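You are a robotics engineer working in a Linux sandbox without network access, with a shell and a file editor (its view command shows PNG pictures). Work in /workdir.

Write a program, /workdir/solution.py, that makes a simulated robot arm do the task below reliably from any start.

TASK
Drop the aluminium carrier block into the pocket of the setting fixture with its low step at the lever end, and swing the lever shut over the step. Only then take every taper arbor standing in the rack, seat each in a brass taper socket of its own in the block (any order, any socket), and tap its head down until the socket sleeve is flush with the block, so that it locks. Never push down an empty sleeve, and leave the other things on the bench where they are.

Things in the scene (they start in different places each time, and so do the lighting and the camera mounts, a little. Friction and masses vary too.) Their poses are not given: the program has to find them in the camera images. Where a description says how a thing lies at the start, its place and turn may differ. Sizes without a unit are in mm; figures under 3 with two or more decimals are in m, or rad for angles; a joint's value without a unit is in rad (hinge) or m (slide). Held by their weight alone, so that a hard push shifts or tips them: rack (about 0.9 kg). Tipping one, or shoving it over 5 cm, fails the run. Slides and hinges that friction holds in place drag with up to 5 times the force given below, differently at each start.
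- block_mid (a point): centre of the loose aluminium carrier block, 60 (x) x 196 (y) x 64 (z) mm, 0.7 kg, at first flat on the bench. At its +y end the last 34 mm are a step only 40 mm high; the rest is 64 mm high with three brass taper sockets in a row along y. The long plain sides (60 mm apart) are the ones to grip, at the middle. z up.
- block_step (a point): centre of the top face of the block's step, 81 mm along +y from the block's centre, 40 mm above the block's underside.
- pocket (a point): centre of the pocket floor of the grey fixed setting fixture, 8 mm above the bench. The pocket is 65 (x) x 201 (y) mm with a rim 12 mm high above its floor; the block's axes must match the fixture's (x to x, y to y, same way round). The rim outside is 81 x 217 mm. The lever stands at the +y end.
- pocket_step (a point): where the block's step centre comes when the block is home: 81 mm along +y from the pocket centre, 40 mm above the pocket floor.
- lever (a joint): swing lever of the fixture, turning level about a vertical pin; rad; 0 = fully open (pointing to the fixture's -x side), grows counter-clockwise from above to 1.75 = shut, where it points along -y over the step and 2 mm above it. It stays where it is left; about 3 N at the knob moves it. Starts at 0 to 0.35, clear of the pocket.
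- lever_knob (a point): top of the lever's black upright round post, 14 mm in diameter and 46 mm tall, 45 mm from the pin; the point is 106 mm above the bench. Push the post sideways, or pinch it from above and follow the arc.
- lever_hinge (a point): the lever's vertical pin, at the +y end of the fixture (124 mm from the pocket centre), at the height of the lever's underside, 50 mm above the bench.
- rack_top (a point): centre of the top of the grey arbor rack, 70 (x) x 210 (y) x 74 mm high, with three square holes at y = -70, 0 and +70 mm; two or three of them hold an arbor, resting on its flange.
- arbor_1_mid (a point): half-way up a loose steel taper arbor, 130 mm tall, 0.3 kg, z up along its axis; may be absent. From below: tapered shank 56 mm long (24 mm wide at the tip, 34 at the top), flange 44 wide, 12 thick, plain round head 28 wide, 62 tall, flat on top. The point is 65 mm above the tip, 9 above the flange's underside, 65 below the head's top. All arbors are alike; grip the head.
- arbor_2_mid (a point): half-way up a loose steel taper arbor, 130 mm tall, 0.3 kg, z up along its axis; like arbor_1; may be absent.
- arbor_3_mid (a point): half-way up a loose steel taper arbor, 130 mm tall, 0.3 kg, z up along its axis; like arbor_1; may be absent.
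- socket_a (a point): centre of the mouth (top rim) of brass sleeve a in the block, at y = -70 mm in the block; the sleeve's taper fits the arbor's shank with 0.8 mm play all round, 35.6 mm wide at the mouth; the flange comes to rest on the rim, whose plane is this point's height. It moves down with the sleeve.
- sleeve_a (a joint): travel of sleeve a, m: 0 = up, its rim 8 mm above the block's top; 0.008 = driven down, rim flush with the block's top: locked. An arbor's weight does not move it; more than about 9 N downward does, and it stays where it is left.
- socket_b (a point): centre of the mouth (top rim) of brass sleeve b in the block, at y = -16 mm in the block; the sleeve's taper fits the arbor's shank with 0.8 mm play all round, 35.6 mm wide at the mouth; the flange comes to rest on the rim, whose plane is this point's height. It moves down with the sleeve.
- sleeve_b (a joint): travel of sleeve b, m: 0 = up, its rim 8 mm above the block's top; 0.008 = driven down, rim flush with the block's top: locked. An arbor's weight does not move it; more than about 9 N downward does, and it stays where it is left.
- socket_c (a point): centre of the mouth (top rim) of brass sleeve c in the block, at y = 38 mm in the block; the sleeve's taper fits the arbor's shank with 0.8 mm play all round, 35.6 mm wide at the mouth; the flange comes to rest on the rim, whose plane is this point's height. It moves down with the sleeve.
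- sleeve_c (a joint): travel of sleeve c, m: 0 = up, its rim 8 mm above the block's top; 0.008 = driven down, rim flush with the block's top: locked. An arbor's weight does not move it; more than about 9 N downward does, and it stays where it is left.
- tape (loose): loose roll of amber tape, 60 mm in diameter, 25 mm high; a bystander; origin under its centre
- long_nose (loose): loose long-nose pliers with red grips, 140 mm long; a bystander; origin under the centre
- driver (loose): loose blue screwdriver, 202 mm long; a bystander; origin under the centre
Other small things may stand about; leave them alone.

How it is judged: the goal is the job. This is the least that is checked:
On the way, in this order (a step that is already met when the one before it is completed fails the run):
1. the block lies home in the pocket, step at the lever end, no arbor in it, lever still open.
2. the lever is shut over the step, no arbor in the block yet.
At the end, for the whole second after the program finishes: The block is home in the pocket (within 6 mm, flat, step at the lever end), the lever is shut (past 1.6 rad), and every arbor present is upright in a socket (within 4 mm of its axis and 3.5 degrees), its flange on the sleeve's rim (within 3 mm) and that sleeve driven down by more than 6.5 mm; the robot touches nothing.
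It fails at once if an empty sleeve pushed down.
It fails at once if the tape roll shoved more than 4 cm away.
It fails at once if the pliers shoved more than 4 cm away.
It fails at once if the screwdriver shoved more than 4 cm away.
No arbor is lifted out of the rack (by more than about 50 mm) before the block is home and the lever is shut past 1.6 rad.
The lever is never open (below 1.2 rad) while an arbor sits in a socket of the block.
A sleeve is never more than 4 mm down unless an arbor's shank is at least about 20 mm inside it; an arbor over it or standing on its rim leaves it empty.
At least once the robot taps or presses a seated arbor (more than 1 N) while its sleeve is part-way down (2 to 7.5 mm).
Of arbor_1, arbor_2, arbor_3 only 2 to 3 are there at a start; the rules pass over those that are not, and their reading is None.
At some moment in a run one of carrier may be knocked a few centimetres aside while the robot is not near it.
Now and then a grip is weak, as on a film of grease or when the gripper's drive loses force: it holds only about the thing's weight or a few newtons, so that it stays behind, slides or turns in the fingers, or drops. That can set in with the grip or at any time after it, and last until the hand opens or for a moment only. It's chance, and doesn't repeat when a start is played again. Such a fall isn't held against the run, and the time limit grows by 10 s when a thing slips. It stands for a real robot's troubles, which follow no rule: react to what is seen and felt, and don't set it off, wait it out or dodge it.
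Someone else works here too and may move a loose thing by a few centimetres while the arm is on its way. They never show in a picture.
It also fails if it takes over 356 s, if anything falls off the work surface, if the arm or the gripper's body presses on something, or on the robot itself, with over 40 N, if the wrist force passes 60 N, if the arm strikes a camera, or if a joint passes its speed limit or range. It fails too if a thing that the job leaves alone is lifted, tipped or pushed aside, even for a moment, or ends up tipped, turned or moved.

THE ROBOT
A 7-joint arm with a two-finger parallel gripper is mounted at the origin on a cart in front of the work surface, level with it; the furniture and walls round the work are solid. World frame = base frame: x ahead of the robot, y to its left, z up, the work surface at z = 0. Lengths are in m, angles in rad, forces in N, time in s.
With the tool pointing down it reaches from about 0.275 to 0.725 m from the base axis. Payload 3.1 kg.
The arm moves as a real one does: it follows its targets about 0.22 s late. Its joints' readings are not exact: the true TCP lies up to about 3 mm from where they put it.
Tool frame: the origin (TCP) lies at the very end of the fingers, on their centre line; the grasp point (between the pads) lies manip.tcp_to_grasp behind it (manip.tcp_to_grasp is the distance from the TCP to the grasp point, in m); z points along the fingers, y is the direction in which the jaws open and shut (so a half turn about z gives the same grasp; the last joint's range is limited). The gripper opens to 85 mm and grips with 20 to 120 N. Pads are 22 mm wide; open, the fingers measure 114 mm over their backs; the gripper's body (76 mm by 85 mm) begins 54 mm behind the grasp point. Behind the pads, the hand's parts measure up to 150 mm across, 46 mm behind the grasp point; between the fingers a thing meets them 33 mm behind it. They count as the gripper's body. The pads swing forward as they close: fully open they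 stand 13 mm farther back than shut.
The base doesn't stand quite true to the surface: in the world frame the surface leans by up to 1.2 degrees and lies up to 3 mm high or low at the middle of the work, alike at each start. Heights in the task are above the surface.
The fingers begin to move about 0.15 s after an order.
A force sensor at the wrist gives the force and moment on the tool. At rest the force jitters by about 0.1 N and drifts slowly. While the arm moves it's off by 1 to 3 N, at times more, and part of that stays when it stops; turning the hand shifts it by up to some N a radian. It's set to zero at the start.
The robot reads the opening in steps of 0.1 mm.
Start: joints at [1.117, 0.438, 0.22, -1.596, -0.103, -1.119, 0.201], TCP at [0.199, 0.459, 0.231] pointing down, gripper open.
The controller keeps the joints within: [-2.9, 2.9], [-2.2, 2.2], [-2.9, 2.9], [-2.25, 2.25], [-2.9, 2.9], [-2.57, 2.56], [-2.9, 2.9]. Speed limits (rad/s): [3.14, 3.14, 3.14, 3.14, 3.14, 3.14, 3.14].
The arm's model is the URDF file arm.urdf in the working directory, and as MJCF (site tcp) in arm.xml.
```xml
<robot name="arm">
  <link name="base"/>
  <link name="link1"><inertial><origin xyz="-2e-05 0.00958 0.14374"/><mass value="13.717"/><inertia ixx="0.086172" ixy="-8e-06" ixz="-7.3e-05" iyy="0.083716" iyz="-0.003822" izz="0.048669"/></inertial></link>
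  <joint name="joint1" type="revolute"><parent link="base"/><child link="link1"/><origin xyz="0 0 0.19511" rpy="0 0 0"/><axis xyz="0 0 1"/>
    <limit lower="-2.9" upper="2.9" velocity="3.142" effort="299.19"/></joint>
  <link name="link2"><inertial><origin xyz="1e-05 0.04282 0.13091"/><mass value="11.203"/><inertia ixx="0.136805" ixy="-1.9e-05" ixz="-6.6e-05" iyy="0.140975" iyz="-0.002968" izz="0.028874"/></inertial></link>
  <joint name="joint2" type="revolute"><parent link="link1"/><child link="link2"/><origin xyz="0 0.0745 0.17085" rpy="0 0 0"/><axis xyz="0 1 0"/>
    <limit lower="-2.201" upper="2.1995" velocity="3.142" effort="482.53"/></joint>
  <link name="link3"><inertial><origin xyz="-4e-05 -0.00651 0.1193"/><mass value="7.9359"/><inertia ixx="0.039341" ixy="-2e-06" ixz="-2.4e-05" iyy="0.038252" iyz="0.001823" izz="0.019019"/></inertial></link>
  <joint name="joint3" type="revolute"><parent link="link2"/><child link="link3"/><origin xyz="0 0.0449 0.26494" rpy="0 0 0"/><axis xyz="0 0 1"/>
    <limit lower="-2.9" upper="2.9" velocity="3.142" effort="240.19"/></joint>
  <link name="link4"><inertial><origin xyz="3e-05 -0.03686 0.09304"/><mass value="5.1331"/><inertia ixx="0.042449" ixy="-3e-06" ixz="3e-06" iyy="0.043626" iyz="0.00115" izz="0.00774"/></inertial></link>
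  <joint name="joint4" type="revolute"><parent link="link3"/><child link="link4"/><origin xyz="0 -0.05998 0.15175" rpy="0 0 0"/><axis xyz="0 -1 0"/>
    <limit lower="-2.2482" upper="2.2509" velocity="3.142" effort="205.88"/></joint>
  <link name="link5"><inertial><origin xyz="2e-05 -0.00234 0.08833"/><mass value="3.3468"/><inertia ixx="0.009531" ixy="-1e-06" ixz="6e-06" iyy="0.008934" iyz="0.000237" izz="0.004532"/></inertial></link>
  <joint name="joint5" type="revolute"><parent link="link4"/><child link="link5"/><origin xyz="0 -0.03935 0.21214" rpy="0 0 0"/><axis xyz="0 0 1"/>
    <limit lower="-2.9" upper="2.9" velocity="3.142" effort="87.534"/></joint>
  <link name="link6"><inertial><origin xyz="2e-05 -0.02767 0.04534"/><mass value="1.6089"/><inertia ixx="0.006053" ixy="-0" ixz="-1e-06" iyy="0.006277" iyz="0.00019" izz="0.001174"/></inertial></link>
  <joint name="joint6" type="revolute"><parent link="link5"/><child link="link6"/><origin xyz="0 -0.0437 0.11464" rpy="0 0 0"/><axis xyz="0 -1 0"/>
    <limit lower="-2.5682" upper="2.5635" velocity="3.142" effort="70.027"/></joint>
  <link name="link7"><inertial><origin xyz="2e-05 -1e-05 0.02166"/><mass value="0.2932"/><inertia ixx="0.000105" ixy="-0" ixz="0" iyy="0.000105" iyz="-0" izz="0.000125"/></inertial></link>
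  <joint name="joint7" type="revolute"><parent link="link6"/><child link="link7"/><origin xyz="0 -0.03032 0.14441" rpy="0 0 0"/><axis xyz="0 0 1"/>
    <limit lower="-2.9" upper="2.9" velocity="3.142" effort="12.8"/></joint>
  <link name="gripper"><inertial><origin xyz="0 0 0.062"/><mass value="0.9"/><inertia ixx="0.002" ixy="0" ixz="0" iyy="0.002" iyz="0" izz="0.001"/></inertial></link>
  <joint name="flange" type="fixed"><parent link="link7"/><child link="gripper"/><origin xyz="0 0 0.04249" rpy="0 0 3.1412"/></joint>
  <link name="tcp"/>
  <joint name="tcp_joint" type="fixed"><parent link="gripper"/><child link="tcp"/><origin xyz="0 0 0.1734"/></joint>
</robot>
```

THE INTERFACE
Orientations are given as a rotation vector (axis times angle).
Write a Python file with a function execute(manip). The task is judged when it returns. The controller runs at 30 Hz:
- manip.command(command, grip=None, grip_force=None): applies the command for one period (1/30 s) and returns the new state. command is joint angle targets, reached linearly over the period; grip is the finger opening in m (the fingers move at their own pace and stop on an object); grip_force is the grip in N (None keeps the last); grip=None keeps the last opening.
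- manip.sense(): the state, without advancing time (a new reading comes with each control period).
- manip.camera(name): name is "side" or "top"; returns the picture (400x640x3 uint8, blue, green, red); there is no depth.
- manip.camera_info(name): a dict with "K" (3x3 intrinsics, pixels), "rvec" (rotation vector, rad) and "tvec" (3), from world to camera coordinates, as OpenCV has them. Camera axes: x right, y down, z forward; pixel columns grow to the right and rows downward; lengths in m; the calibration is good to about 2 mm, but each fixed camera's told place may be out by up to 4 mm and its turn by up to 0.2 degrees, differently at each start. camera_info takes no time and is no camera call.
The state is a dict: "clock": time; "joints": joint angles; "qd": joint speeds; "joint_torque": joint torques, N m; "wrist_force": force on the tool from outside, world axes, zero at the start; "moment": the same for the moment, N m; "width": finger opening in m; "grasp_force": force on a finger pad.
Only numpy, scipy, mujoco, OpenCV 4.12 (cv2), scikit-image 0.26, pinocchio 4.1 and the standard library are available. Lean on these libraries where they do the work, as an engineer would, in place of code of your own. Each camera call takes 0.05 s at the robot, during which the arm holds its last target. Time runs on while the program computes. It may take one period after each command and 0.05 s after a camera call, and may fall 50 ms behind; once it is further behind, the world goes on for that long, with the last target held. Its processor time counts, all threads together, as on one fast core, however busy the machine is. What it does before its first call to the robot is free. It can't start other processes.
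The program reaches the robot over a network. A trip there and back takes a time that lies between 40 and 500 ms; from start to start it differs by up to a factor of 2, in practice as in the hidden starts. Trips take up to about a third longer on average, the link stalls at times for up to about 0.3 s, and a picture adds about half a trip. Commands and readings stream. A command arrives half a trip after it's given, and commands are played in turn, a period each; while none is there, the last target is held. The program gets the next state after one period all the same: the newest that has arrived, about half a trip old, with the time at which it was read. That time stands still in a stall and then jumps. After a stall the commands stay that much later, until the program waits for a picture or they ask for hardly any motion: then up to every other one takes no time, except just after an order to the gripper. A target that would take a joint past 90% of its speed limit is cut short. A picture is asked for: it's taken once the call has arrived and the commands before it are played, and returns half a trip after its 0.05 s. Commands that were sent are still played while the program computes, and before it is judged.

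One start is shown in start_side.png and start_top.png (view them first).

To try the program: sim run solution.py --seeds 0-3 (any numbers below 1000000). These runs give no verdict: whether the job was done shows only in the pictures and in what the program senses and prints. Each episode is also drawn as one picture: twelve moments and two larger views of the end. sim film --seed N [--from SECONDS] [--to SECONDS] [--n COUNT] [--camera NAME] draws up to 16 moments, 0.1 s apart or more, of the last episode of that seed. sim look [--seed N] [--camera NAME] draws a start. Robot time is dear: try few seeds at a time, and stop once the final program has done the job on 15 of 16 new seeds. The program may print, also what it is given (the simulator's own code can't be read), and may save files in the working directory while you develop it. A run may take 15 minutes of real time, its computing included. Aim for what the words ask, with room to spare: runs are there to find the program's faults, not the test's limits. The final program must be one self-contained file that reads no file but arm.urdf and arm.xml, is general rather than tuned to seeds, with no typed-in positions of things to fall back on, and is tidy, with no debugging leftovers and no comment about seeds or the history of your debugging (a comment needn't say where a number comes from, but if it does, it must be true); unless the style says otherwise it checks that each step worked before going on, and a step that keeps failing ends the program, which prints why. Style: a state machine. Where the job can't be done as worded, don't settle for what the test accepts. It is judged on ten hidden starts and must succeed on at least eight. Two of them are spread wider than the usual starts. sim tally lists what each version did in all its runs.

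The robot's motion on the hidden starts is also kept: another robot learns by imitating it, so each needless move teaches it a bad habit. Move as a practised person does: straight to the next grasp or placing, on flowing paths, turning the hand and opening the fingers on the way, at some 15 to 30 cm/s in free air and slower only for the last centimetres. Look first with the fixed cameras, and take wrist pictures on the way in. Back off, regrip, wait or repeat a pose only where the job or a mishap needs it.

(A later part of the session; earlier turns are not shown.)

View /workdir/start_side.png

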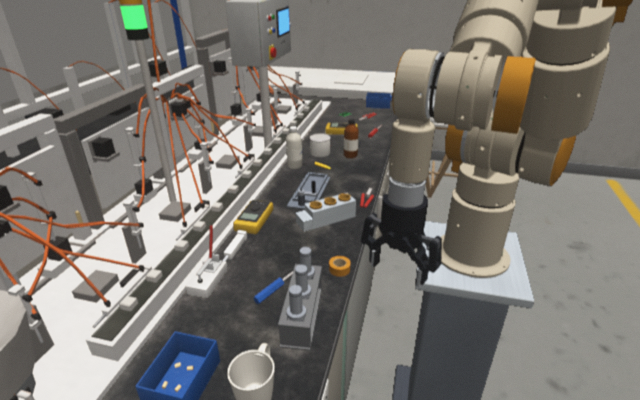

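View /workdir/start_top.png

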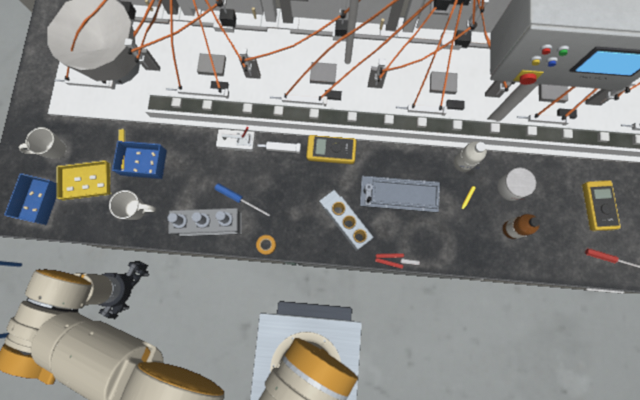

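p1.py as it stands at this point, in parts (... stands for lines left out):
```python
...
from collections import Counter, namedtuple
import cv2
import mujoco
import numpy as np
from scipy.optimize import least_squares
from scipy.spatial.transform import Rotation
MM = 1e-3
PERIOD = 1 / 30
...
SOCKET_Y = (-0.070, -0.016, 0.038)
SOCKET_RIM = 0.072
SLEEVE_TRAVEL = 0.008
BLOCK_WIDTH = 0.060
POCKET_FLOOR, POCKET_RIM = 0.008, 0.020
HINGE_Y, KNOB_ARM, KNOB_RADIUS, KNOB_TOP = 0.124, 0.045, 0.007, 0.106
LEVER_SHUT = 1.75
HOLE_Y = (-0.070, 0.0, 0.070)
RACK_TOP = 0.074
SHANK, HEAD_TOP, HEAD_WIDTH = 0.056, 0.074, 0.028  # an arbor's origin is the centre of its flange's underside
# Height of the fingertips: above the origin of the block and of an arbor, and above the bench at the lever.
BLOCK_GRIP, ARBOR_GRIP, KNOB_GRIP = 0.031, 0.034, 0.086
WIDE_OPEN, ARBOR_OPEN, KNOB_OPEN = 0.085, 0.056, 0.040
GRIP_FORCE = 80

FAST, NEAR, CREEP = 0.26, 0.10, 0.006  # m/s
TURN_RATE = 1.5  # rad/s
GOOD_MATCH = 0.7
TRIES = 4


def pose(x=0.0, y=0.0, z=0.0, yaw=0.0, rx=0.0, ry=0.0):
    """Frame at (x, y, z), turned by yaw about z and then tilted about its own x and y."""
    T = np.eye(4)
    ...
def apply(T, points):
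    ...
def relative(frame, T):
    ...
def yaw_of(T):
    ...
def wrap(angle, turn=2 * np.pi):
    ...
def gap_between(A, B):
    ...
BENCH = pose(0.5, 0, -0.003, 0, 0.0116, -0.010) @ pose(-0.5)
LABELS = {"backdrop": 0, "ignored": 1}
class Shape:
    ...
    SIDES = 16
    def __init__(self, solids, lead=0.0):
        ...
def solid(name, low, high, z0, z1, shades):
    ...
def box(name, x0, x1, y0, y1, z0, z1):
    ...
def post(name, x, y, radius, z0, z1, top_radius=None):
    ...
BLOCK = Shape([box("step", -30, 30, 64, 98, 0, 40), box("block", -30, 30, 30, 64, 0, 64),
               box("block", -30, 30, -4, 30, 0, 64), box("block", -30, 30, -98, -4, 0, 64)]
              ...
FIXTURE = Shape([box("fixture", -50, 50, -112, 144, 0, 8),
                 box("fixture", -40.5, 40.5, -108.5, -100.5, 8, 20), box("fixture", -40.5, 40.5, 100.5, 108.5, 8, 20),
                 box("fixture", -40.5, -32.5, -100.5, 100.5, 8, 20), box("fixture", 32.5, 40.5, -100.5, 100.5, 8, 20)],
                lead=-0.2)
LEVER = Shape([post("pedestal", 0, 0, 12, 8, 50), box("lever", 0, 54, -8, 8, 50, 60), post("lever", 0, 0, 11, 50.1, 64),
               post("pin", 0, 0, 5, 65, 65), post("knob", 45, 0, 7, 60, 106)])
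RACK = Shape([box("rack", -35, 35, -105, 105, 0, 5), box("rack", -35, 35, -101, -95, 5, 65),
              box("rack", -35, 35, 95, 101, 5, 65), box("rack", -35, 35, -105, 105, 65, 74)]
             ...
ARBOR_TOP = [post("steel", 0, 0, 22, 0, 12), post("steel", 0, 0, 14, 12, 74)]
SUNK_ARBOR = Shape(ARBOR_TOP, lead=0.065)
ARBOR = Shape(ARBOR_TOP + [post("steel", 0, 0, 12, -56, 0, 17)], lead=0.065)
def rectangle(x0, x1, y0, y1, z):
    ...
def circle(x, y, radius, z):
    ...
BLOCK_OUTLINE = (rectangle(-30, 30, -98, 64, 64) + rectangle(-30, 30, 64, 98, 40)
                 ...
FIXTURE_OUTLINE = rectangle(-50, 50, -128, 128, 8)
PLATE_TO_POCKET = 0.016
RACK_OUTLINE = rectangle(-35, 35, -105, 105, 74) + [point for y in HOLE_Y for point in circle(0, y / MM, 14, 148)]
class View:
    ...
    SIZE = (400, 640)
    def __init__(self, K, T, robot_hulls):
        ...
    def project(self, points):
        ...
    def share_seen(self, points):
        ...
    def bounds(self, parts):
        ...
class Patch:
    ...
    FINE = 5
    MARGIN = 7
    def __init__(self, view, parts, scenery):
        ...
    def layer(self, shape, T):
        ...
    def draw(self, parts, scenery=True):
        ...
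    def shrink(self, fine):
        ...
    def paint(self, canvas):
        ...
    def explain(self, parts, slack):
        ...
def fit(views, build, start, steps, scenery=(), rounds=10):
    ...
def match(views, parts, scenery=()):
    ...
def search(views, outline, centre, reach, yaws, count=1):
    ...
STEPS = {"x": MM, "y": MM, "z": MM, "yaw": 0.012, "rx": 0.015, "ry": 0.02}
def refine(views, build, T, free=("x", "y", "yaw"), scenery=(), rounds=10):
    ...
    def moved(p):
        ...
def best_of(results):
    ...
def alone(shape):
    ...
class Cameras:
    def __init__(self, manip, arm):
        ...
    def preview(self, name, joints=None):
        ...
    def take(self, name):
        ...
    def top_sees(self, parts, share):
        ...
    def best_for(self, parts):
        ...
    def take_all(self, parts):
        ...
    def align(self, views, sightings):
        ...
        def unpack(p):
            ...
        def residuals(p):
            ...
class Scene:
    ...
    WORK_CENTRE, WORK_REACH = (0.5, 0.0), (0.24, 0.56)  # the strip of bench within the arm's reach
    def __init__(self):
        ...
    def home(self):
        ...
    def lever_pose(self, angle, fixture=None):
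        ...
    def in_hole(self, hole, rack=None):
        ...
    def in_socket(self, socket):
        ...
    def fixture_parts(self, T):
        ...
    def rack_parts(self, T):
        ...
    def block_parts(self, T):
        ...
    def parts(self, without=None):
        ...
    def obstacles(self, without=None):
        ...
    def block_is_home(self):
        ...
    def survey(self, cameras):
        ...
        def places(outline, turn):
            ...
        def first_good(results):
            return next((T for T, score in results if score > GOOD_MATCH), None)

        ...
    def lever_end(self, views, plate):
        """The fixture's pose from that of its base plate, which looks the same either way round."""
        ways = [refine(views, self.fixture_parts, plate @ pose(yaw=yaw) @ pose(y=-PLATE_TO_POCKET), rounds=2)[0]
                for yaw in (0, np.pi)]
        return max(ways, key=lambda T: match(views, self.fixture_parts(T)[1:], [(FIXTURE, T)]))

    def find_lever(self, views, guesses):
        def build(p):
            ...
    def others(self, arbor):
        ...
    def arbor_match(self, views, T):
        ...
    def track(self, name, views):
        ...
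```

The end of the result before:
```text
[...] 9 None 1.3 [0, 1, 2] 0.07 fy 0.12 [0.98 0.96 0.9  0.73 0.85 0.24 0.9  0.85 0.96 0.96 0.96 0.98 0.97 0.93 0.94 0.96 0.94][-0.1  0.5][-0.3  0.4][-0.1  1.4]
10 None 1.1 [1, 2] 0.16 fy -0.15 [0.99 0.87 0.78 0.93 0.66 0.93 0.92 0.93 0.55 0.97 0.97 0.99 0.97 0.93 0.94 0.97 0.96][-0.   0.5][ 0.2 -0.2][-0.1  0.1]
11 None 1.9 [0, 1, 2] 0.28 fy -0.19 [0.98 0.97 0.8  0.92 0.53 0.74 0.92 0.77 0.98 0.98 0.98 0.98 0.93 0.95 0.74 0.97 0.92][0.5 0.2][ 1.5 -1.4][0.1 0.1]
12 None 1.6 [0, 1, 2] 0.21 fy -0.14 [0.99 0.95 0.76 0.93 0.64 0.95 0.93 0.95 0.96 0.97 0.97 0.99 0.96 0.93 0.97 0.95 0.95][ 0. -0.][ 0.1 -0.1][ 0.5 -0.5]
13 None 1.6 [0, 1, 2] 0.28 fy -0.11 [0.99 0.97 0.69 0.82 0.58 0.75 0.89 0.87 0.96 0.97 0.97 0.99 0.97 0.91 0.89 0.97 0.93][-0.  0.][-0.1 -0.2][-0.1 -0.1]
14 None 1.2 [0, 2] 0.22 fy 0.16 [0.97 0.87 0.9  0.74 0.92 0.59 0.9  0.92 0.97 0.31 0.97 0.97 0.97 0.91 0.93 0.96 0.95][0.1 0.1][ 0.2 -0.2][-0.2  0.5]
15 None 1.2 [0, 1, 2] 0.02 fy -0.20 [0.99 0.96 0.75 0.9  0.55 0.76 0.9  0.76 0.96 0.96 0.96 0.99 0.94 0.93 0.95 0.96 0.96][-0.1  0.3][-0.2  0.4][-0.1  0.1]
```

```bash
cd /workdir; python - <<'E'
s=open('p1.py').read()
s=s.replace("GOOD_MATCH = 0.7","FAIR_MATCH, GOOD_MATCH = 0.7, 0.8")
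s=s.replace("for T, score in results if score > GOOD_MATCH","for T, score in results if score > FAIR_MATCH")
s=s.replace('''        return max(ways, key=lambda T: match(views, self.fixture_parts(T)[1:], [(FIXTURE, T)]))
''','''        T, self.lever, _ = best_of((T, angle, score + match(views, [(LEVER, self.lever_pose(angle, T))], [(FIXTURE, T)]))
                                   for T, score in ways for angle in (0.05, 0.17, 0.3))
        return T
''').replace('''pose(y=-PLATE_TO_POCKET), rounds=2)[0]''','''pose(y=-PLATE_TO_POCKET), rounds=2)''')
open('p1.py','w').write(s)
E
cat > p3.py <<'E'
# ---------------------------------------------------------------- the job

HAND_LOAD = [(x, 0, 0.02, 0.0) for x in (-0.04, 0, 0.04)] + [(x, 0, 0.04, -0.06) for x in (-0.035, 0.035)]
BLOCK_LOAD = HAND_LOAD + [(0, y, 0.04, BLOCK_GRIP) for y in (-0.07, -0.025, 0.025, 0.07)]
ARBOR_LOAD = [(0, 0, 0.02, ARBOR_GRIP + SHANK)]


class GiveUp(Exception):
    pass


class Job:
    """The state machine: each state is a method that does a step, checks it and returns the next state."""

    def __init__(self, manip):
        self.arm = Arm(manip)
        self.cameras = Cameras(manip, self.arm)
        self.scene = Scene()
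        self.setbacks = Counter()
        self.offset = np.zeros(3)  # from where the cameras see a place to where the arm finds it
        self.grasp = None  # pose of the hand in the frame of the thing it holds
        self.hole = self.socket = None  # where the arbor in work comes from and goes to

    def run(self):
        state = self.survey
        try:
            while state:
                state = state()
        except GiveUp as reason:
            print(f"Stopped: {reason}.")

    # -- helpers

    def retry(self, trouble, state):
        self.setbacks[trouble] += 1
        if self.setbacks[trouble] >= TRIES:
            raise GiveUp(f"{trouble}, {TRIES} times")
        print(f"{self.arm.state['clock']:.1f} s: {trouble}")
        return state

    def aim(self, T, yaw_near=None):
        """The path point that puts the hand at a pose seen by the cameras."""
        return self.arm.point(pose(*self.offset) @ T, yaw_near)

    def grips(self, T):
        """The path points for an upright grip at T, half turns apart, with the least turn of the hand first."""
        point = self.aim(T)
        options = [point + (0, 0, 0, k * np.pi, 0, 0) for k in range(-2, 3)]
        return sorted(options, key=lambda option: abs(option[3] - self.arm.at[3]))

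    def choose(self, plans, what):
        for plan in plans:
            if self.arm.can_reach(plan):
                return plan
        raise GiveUp(f"{what} is out of reach")

    def travel(self, goal, grip, clear=0.0):
        """Take the empty hand to goal, first straight up to the height clear."""
        start = at_height(self.arm.at, max(self.arm.at[2], clear))
        self.arm.move(route(start, goal, HAND_LOAD, self.scene.obstacles(), grip))

    def carry(self, legs):
        """Move with a thing in the hand; returns False if it is lost or runs into something."""
        arm = self.arm
        width, force = arm.width, arm.force
        return arm.move(legs, lambda: abs(arm.width - width) > 0.004 or np.linalg.norm(arm.force - force) > 32)

    def measure_held(self, shape, views, scenery):
        """Update the grasp from pictures of the held thing; returns whether it was seen."""
        hand = pose(*-self.offset) @ pose(*self.arm.at[:5])
        expected = hand @ np.linalg.inv(self.grasp)
        turn = ("rx", "yaw") if shape is BLOCK else ("rx",)
        # The side camera alone can't tell lower from nearer: a thing is taken to be at its height unless it is far out.
        place, slid = (("x", "y", "z"),) * 2 if len(views) > 1 else (("x", "y"), ("x", "z"))
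        T, score = refine(views, alone(shape), expected, place + turn, scenery)
        if score < GOOD_MATCH or gap_between(T, expected) > (0.015 if shape is BLOCK else 0.007):
            pivot = expected @ pose(z=self.grasp[2, 3] + self.arm.manip.tcp_to_grasp)
            guesses = [pose(z=-drop) @ pivot @ pose(rx=tilt) @ relative(pivot, expected)
                       for drop in np.arange(0, 0.036, 0.006) for tilt in np.linspace(-0.3, 0.3, 5)]
            guess = max(guesses, key=lambda G: match(views[-1:], [(shape, G)], scenery))
            T, score = refine(views, alone(shape), guess, slid + turn, scenery)
        if score > FAIR_MATCH:
            self.grasp = relative(T, hand)
        return score > FAIR_MATCH

    def set_down(self, floor, speed, push):
        """Lower the held thing to floor, or until it bears on something with the force push (N)."""
        arm = self.arm
        hanging = arm.force[2]
        if arm.creep_down(floor, speed, lambda: arm.force[2] - hanging > push):
            arm.send(at_height(arm.at, arm.position[2]))

    # -- states

    def survey(self):
        missing = self.scene.survey(self.cameras)
        if missing:
            return self.retry(f"the {missing} was not found", self.survey)
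        return self.reach_block

    def block_plan(self):
        """Points for gripping the block and for placing it, with the least turning that the wrist allows."""
        scene, plans = self.scene, []
        turn = yaw_of(relative(scene.block, scene.home))
        for grip in self.grips(scene.block @ pose(z=BLOCK_GRIP)):
            for way in (turn, turn - np.copysign(2 * np.pi, turn)):
                place = self.aim(scene.home @ pose(z=BLOCK_GRIP))
                place[3] = grip[3] + way
                plans.append([grip, place])
        plans.sort(key=lambda plan: abs(plan[0][3] - self.arm.at[3]) + abs(plan[1][3] - plan[0][3]))
        return self.choose(plans, "the block or the pocket")

    def reach_block(self):
        scene = self.scene
        self.travel(raised(self.block_plan()[0], 0.07), WIDE_OPEN)
        before = scene.block
        if not scene.track("block", [self.cameras.take(self.cameras.best_for(scene.block_parts(before)))]):
            return self.retry("the block is not where it was", self.find_block)
        if gap_between(before, scene.block) > 0.005 or abs(yaw_of(relative(before, scene.block))) > 0.1:
            return self.retry("the block was moved", self.reach_block)
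        return self.grip_block

    def grip_block(self):
        arm = self.arm
        grip = self.block_plan()[0]
        free = arm.force[2]
        if not arm.move([Leg(raised(grip, 0.055), NEAR), Leg(grip, NEAR)], lambda: arm.force[2] - free > 10):
            return self.retry("the fingers met something over the block", self.find_block)
        arm.settle(0.012)
        if not arm.close_on(BLOCK_WIDTH):
            return self.retry("the fingers missed the block", self.find_block)
        self.grasp = relative(self.scene.block, pose(*-self.offset) @ pose(*grip[:5]))
        return self.carry_block

    def carry_block(self):
        """Bring the block over the pocket, a little back from the lever."""
        arm, scene = self.arm, self.scene
        hover = self.aim(scene.home @ pose(0, -0.010, 0.035) @ self.grasp, self.block_plan()[1][3])
        legs = route(raised(arm.at, 0.06), raised(hover, 0.02), BLOCK_LOAD, scene.obstacles("block"))
        if not self.carry([Leg(raised(arm.at, 0.01), NEAR), *legs, Leg(hover, NEAR)]):
            return self.retry("the block slipped or was obstructed", self.find_block)
        return self.place_block

    def place_block(self):
        arm, scene = self.arm, self.scene
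        arm.settle(0.003)
        views = self.cameras.take_all(scene.block_parts(scene.home))
        if abs(arm.width - BLOCK_WIDTH) > 0.005 or not self.measure_held(BLOCK, views, scene.parts("block")):
            return self.retry("the block was not seen in the hand", self.find_block)
        home = self.aim(scene.home @ self.grasp)
        rim = POCKET_RIM - POCKET_FLOOR
        if not self.carry([Leg(raised(home, rim + 0.008), NEAR), Leg(raised(home, rim + 0.0025), NEAR / 3)]):
            return self.retry("the block slipped or was obstructed", self.find_block)
        self.set_down(home[2] - 0.003, CREEP, 3.0)
        if arm.at[2] - home[2] > rim / 2:
            arm.move([Leg(raised(arm.at, 0.01), NEAR)])
            return self.retry("the block caught on the rim", self.place_block)
        arm.let_go(WIDE_OPEN)
        # The jaws centre the block, so what the cameras saw across it is their offset from the arm.
        self.offset += scene.home[:3, 0] * self.grasp[0, 3]
        scene.block = scene.home
        return self.shut_lever

    def lever_sweep(self, start, end):
        """Points that straddle the knob and then push it round with one pad."""
        slack = np.copysign(KNOB_OPEN / 2 - KNOB_RADIUS, end - start)
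        stations = [(start, 0.0)] + [(angle, slack) for angle in np.linspace(start, end, 12)]
        poses = [self.scene.lever_pose(angle) @ pose(KNOB_ARM, lead, KNOB_GRIP, np.pi / 2) for angle, lead in stations]
        plans = ([np.r_[self.aim(T)[:3], first[3] + angle - start, first[4:]] for T, (angle, _) in zip(poses, stations)]
                 for first in self.grips(poses[0]))
        return self.choose(plans, "the lever")

    def shut_lever(self):
        arm, scene = self.arm, self.scene
        self.travel(at_height(self.lever_sweep(scene.lever, LEVER_SHUT)[0], KNOB_TOP + 0.02), KNOB_OPEN, clear=0.1)
        views = [self.cameras.take(self.cameras.best_for(scene.block_parts(scene.block)))]
        if not (scene.track("block", views) and scene.block_is_home()):
            return self.retry("the block is not home", self.find_block)
        sweep = self.lever_sweep(scene.lever, LEVER_SHUT)
        free = arm.force
        legs = [Leg(sweep[0], NEAR)] + [Leg(point, 0.06) for point in sweep[1:-1]] + [Leg(sweep[-1], 0.02)]
        arm.move(legs, lambda: np.linalg.norm(arm.force - free) > 32)
        arm.settle(0.002)
        arm.move([Leg(np.r_[apply(pose(*arm.at[:4]), (0, 0, 0.01)) - 0.005 * scene.fixture[:3, 0], arm.at[3:]], NEAR)])
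        scene.lever = LEVER_SHUT
        self.lever_checked = False
        return self.reach_arbor

    def arbor_grip(self):
        grips = self.grips(self.scene.in_hole(self.hole) @ pose(z=ARBOR_GRIP))
        socket = self.aim(self.scene.in_socket(self.socket) @ pose(z=ARBOR_GRIP))
        plans = ([grip, np.r_[socket[:3], grip[3] + wrap(socket[3] - grip[3], np.pi), socket[4:]]] for grip in grips)
        return self.choose(plans, "an arbor or its socket")

    def reach_arbor(self):
        """Go for the arbor nearest the block and the free socket farthest from the rack: none passes over another."""
        scene, cameras = self.scene, self.cameras
        self.hole = min(scene.holes, key=lambda hole: gap_between(scene.in_hole(hole), scene.block))
        free = sorted((s for s in range(3) if s not in scene.sleeves), key=lambda s: gap_between(scene.in_socket(s), scene.rack))
        self.socket = free[len(scene.holes) - 1]
        self.travel(at_height(self.arbor_grip()[0], RACK_TOP + HEAD_TOP + 0.022), ARBOR_OPEN, self.arm.at[2] + 0.015)
        before = scene.in_hole(self.hole)
        views = {name: cameras.take(name) for name in
                 ([cameras.best_for(scene.rack_parts(scene.rack))] if self.lever_checked else ["top", "side"])}
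        if not self.lever_checked:
            scene.find_lever(list(views.values()), [LEVER_SHUT])
            scene.track("block", list(views.values()))
            self.lever_checked = True
            if scene.lever < 1.65:
                return self.retry("the lever is not shut", self.shut_lever)
        if not scene.track("rack", list(views.values())):
            raise GiveUp("rack lost")
        if gap_between(before, scene.in_hole(self.hole)) > 0.005:
            return self.retry("the rack was moved", self.reach_arbor)
        return self.grip_arbor

    def grip_arbor(self):
        arm = self.arm
        grip, place = self.arbor_grip()
        free = arm.force[2]
        if not arm.move([Leg(raised(grip, 0.048), NEAR), Leg(grip, NEAR)], lambda: arm.force[2] - free > 10):
            return self.retry("the fingers met something over the rack", self.find_arbors)
        arm.settle(0.01)
        if not arm.close_on(HEAD_WIDTH):
            return self.retry("the fingers missed an arbor", self.find_arbors)
        self.grasp = pose(z=ARBOR_GRIP, yaw=place[3] - yaw_of(self.scene.block))
        hover = raised(place, SHANK + 0.02)
        legs = route(raised(grip, SHANK + 0.03), hover, ARBOR_LOAD, self.scene_without_hole())
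        if not self.carry([Leg(raised(grip, 0.015), NEAR), Leg(raised(grip, SHANK), 0.18), *legs]):
            return self.retry("an arbor slipped or was obstructed", self.find_arbors)
        return self.seat_arbor

    def scene_without_hole(self):
        self.scene.holes.remove(self.hole)
        return self.scene.obstacles()

    def seat_arbor(self):
        arm, scene = self.arm, self.scene
        arm.settle(0.004)
        socket = scene.in_socket(self.socket)
        views = self.cameras.take_all([(ARBOR, socket @ pose(z=SHANK + 0.02))])
        if abs(arm.width - HEAD_WIDTH) > 0.005 or not self.measure_held(ARBOR, views, scene.parts()):
            return self.retry("an arbor was not seen in the hand", self.find_arbors)
        seat = self.aim(socket @ self.grasp)
        if not self.carry([Leg(raised(seat, SHANK + 0.008), NEAR / 2), Leg(raised(seat, 0.015), NEAR), Leg(raised(seat, 0.004), NEAR / 3)]):
            return self.retry("an arbor slipped or was obstructed", self.find_arbors)
        self.set_down(seat[2] - 0.002, 1.5 * CREEP, 2.5)
        arm.let_go(HEAD_WIDTH + 0.014)
        scene.sleeves[self.socket] = 0.0
        return self.tap_arbor

    def tap_arbor(self):
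        arm, scene = self.arm, self.scene
        head = scene.in_socket(self.socket)[2, 3] + HEAD_TOP
        above = at_height(arm.at, head + 0.006)
        arm.move([Leg(above, 0.15)])
        arm.wait(lambda: arm.width < 0.004, 1.5, grip=0.0)
        free = arm.force[2]
        arm.creep_down(head - 0.012, 0.01, lambda: arm.force[2] - free > 3)
        touch = arm.position[2]
        arm.creep_down(touch - SLEEVE_TRAVEL, 0.01, lambda: arm.force[2] - free > 40)
        arm.creep_down(touch - SLEEVE_TRAVEL - 0.005, 0.0015, lambda: arm.force[2] - free > 40)
        arm.send(raised(arm.at, 0.001))
        scene.sleeves[self.socket] = SLEEVE_TRAVEL
        return self.reach_arbor if scene.holes else self.finish

    def finish(self):
        self.arm.move([Leg(raised(self.arm.at, 0.06))])
        self.cameras.take("side"); self.cameras.take("top")

    def find_block(self):
        self.arm.wait(lambda: False, 1); self.finish()
    find_arbors = find_block


def execute(manip):
    Job(manip).run()
E
cat > dev.py <<'E'

import pickle as _pk, time as _t, traceback as _tb
np.set_printoptions(precision=1,suppress=True,linewidth=200)
_L=[];_S=[];_E=[];_cur=['']
class _M:
    def __init__(s,m): s.m=m; s.tcp_to_grasp=m.tcp_to_grasp; s.sense=m.sense; s.camera_info=m.camera_info
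    def command(s,*a):
        r=s.m.command(*a);_L.append((_cur[0],s.job.arm.at,r));return r
    def camera(s,n):
        im=s.m.camera(n);j=s.job;_S.append(dict(n=n,im=im,state=_cur[0],q=j.arm.q,at=j.arm.at,s=s.m.sense(),T=dict(j.cameras.T),K=j.cameras.K,scene=_pk.dumps(vars(j.scene)),grasp=j.grasp,offset=j.offset.copy()));return im
_ref=refine
def refine(views,build,T,free=("x","y","yaw"),*a,**k):
    r=_ref(views,build,T,free,*a,**k);d=relative(T,r[0])
    if _cur[0]!='survey': print('      fit',len(views),''.join(free),d[:3,3]*1e3,np.degrees(Rotation.from_matrix(d[:3,:3]).as_rotvec()),'%.2f'%r[1])
    return r
def execute(manip):
    m=_M(manip);j=m.job=Job(m);state=j.survey
    try:
        while state:
            _cur[0]=state.__name__;t=j.arm.state['clock'];n=len(_L);nxt=state()
            F=np.array([l[2]['wrist_force'] for l in _L[n:]]+[j.arm.force])
            print('  %.1f %s Fmax %.0f z %.1f lever %.2f'%(t,_cur[0],np.linalg.norm(F,axis=1).max(),j.arm.at[2]*1e3,j.scene.lever));state=nxt
    except GiveUp as e: print('Stopped:',e)
    except Exception: print(_tb.format_exc()[-700:])
    finally:
        n='data/r_%d.pkl'%_t.time_ns();_pk.dump((_L,_S),open(n,'wb'));print(n)
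E
cat > run.sh <<'E'
#!/bin/bash
cat p1.py p2.py p3.py > solution.py; cat solution.py dev.py $2 > exp.py
sim run exp.py --seeds $1 > last.txt
awk '/^seed/{s=$2; sub(":","",s)} /data\/r_/{print $1, "data/run" s ".pkl"}' last.txt | while read a b; do mv $a $b; done
cat last.txt
E
chmod +x run.sh; time ./run.sh 0-3
```

```text
seed 0: ran (60.68 s, 1.93 s of it while the program computed)
  peaks (forces smoothed over 0.04 s; joint_speed as a share of its limit): {'wrist_N': 43.56, 'joint_speed': 0.56}; upsets: ['carrier knocked at 48.3 s']
  printed:
      0.0 survey Fmax 0 z 230.1 lever 0.16
          fit 1 xyyaw [-0.2  0.3  0. ] [ 0.   0.  -0.2] 0.96
      0.0 reach_block Fmax 5 z 101.0 lever 0.16
      3.5 grip_block Fmax 18 z 31.0 lever 0.16
      5.6 carry_block Fmax 18 z 74.0 lever 0.16
          fit 1 xyrxyaw [-0.8  1.6  0. ] [-0.3 -0.   0.3] 0.97
      8.1 place_block Fmax 17 z 40.0 lever 0.16
          fit 1 xyyaw [-0.  -1.3  0. ] [ 0.   0.  -0.2] 0.95
      12.7 shut_lever Fmax 30 z 96.0 lever 1.75
          fit 2 xyyaw [ 0.1 -1.1  0. ] [ 0.   0.  -0.3] 0.91
    20.1 s: the lever is not shut
      18.4 reach_arbor Fmax 21 z 170.0 lever 1.63
          fit 1 xyyaw [0.  0.1 0. ] [ 0.  0. -0.] 0.93
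      20.1 shut_lever Fmax 21 z 96.0 lever 1.75
          fit 2 xyyaw [ 0.1 -1.   0. ] [ 0.   0.  -0.3] 0.92
          fit 2 xyyaw [ 0.4 -0.1  0. ] [ 0.  -0.   0.2] 0.95
      25.5 reach_arbor Fmax 14 z 170.0 lever 1.70
      27.2 grip_arbor Fmax 10 z 190.0 lever 1.70
          fit 1 xyrx [-0.4  2.2  0. ] [-3.4 -0.   0. ] 0.89
      32.8 seat_arbor Fmax 8 z 118.0 lever 1.70
      35.9 tap_arbor Fmax 37 z 142.1 lever 1.70
          fit 1 xyyaw [2.1 0.1 0. ] [ 0. -0. -1.] 0.97
          fit 1 xyyaw [-0. -0.  0.] [ 0. -0.  0.] 0.97
          fit 1 xyyaw [-0.4  1.3  0. ] [ 0.  -0.  -0.1] 0.97
          fit 1 xyyaw [  1.1 -21.8   0. ] [ 0.  -0.  -0.1] 0.73
      42.0 reach_arbor Fmax 39 z 170.0 lever 1.70
      44.6 grip_arbor Fmax 9 z 190.0 lever 1.70
          fit 1 xyrx [-1.   4.3  0. ] [-1.2 -0.  -0. ] 0.93
      49.9 seat_arbor Fmax 10 z 111.9 lever 1.70
      53.2 tap_arbor Fmax 41 z 142.0 lever 1.70
      58.1 finish Fmax 44 z 202.0 lever 1.70
    data/r_1799218005971342438.pkl
seed 1: stopped at 56.33 s: the force at the wrist passed 60 N (56.33 s, 1.62 s of it while the program computed)
  peaks (forces smoothed over 0.04 s; joint_speed as a share of its limit): {'wrist_N': 65.95, 'joint_speed': 0.55}; upsets: ['carrier knocked at 47.6 s']
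  printed:
      0.0 survey Fmax 0 z 230.1 lever 0.17
          fit 1 xyyaw [ 0.1 -0.1  0. ] [0.  0.  0.1] 0.98
      0.0 reach_block Fmax 3 z 101.0 lever 0.17
      4.0 grip_block Fmax 38 z 31.0 lever 0.17
      6.2 carry_block Fmax 13 z 74.0 lever 0.17
          fit 2 xyzrxyaw [-1.7 -1.6 -0.9] [-0.3 -0.   0. ] 0.96
      8.2 place_block Fmax 13 z 40.1 lever 0.17
          fit 1 xyyaw [0.4 0.4 0. ] [ 0.  0. -0.] 0.94
      13.4 shut_lever Fmax 17 z 96.0 lever 1.75
          fit 2 xyyaw [0.6 0.6 0. ] [ 0.  0. -0.] 0.93
    22.1 s: the lever is not shut
      19.4 reach_arbor Fmax 9 z 170.0 lever 1.64
          fit 1 xyyaw [0.5 0.4 0. ] [ 0.   0.  -0.1] 0.94
      22.1 shut_lever Fmax 11 z 96.0 lever 1.75
          fit 2 xyyaw [0.6 0.6 0. ] [ 0.  0. -0.] 0.93
          fit 2 xyyaw [0.1 0.  0. ] [ 0.  -0.   0.1] 0.93
      28.2 reach_arbor Fmax 6 z 170.0 lever 1.74
      30.9 grip_arbor Fmax 6 z 190.0 lever 1.74
          fit 1 xyrx [-0.8 -2.7  0. ] [-0.9  0.   0. ] 0.96
      36.6 seat_arbor Fmax 9 z 112.0 lever 1.74
      40.0 tap_arbor Fmax 38 z 140.6 lever 1.74
          fit 1 xyyaw [2.4 0.4 0. ] [ 0.  -0.   1.6] 0.88
          fit 1 xyyaw [0. 0. 0.] [ 0.  -0.  -0.1] 0.87
          fit 1 xyyaw [ 1.1 -2.1  0. ] [ 0.  -0.  -3.6] 0.87
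          fit 1 xyyaw [ 0.9 -1.7  0. ] [ 0.  -0.  -0.9] 0.55
      46.3 reach_arbor Fmax 41 z 170.0 lever 1.74
      49.1 grip_arbor Fmax 7 z 190.0 lever 1.74
          fit 1 xyrx [ 0.1 -4.1  0. ] [-1.8 -0.   0. ] 0.79
          fit 1 xzrx [ 1.3 -0.  -4.3] [8.2 0.  0. ] 0.93
    data/r_1799217992877865660.pkl
seed 2: ran (11.73 s, 1.16 s of it while the program computed)
  peaks (forces smoothed over 0.04 s; joint_speed as a share of its limit): {'wrist_N': 18.4, 'joint_speed': 0.2}; upsets: ['carrier was moved 19 mm at 3.4 s']
  printed:
      0.0 survey Fmax 0 z 230.1 lever 0.30
          fit 1 xyyaw [6.8 3.5 0. ] [ 0.  -0.  -1.9] 0.56
          fit 1 xyyaw [ 2.1 12.8  0. ] [ 0.  -0.   1.7] 0.95
          fit 1 xyyaw [ 6.3 -1.6  0. ] [ 0.  -0.   0.6] 0.96
          fit 1 xyyaw [13.3 -2.1  0. ] [ 0.  -0.  -3.9] 0.44
    3.8 s: the block was moved
      0.0 reach_block Fmax 3 z 101.0 lever 0.30
          fit 1 xyyaw [0.1 0.  0. ] [ 0.  -0.   0.1] 0.96
      3.8 reach_block Fmax 2 z 101.0 lever 0.30
      4.9 grip_block Fmax 21 z 31.0 lever 0.30
    8.0 s: the block slipped or was obstructed
      7.2 carry_block Fmax 17 z 126.7 lever 0.30
      8.0 find_block Fmax 11 z 186.7 lever 0.30
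    data/r_1799217869193624420.pkl
seed 3: ran (90.17 s, 1.88 s of it while the program computed)
  peaks (forces smoothed over 0.04 s; joint_speed as a share of its limit): {'wrist_N': 36.03, 'joint_speed': 0.57}; upsets: ['carrier was moved 25 mm at 2.9 s', 'carrier knocked at 39.0 s']
  printed:
      0.0 survey Fmax 0 z 230.1 lever 0.24
          fit 1 xyyaw [ 3.2 -1.   0. ] [ 0.  -0.  -0.3] 0.30
          fit 1 xyyaw [11.4 -8.3  0. ] [ 0. -0. -0.] 0.60
          fit 1 xyyaw [-3.  4.  0.] [ 0.  -0.   0.9] 0.97
          fit 1 xyyaw [-1.4  7.1  0. ] [ 0.  -0.  -4.7] 0.64
    3.7 s: the block was moved
      0.0 reach_block Fmax 3 z 101.0 lever 0.24
          fit 1 xyyaw [-0.1 -0.   0. ] [ 0. -0. -0.] 0.97
      3.7 reach_block Fmax 1 z 101.0 lever 0.24
      4.8 grip_block Fmax 16 z 31.0 lever 0.24
      7.0 carry_block Fmax 15 z 74.0 lever 0.24
          fit 2 xyzrxyaw [-0.  -0.1 -0.5] [-0.6 -0.   0. ] 0.97
      9.8 place_block Fmax 10 z 40.1 lever 0.24
          fit 1 xyyaw [-0.4  1.2  0. ] [0.  0.  0.3] 0.94
      14.9 shut_lever Fmax 26 z 96.0 lever 1.75
          fit 2 xyyaw [-0.1  1.5  0. ] [0.  0.  0.2] 0.92
    24.1 s: the lever is not shut
      20.8 reach_arbor Fmax 17 z 170.0 lever 1.58
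          fit 1 xyyaw [-0.4  1.1  0. ] [0.  0.  0.2] 0.91
      24.1 shut_lever Fmax 16 z 96.0 lever 1.75
          fit 2 xyyaw [-0.1  1.5  0. ] [0.  0.  0.2] 0.92
          fit 2 xyyaw [0. 0. 0.] [ 0. -0. -0.] 0.95
      31.1 reach_arbor Fmax 10 z 170.0 lever 1.70
      34.4 grip_arbor Fmax 18 z 190.0 lever 1.70
          fit 1 xyrx [ 0.  -2.3  0. ] [-0.1 -0.   0. ] 0.93
      40.6 seat_arbor Fmax 10 z 112.0 lever 1.70
      43.9 tap_arbor Fmax 29 z 141.0 lever 1.70
          fit 1 xyyaw [0.2 1.  0. ] [ 0.  -0.   0.7] 0.93
      50.1 reach_arbor Fmax 32 z 170.0 lever 1.70
      53.5 grip_arbor Fmax 10 z 190.0 lever 1.70
          fit 1 xyrx [-0.3 -2.4  0. ] [-2.6  0.   0. ] 0.93
      59.2 seat_arbor Fmax 11 z 112.1 lever 1.70
      62.5 tap_arbor Fmax 31 z 141.1 lever 1.70
          fit 1 xyyaw [-0.   1.4  0. ] [ 0.  -0.   0.9] 0.95
      68.7 reach_arbor Fmax 33 z 170.0 lever 1.70
      72.1 grip_arbor Fmax 8 z 190.0 lever 1.70
          fit 1 xyrx [-0.4 -2.4  0. ] [-1.5  0.   0. ] 0.93
      77.8 seat_arbor Fmax 10 z 112.0 lever 1.70
      81.0 tap_arbor Fmax 34 z 141.1 lever 1.70
      87.5 finish Fmax 36 z 201.1 lever 1.70
    data/r_1799218101022683275.pkl
seed 0 drawn, picture: /workdir/pics/film_21_0.png
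seed 1 drawn, picture: /workdir/pics/film_21_1.png
seed 2 drawn, picture: /workdir/pics/film_21_2.png
seed 3 drawn, picture: /workdir/pics/film_21_3.png
4 run

real	4m37.347s
user	0m0.070s
sys	0m0.025s
```

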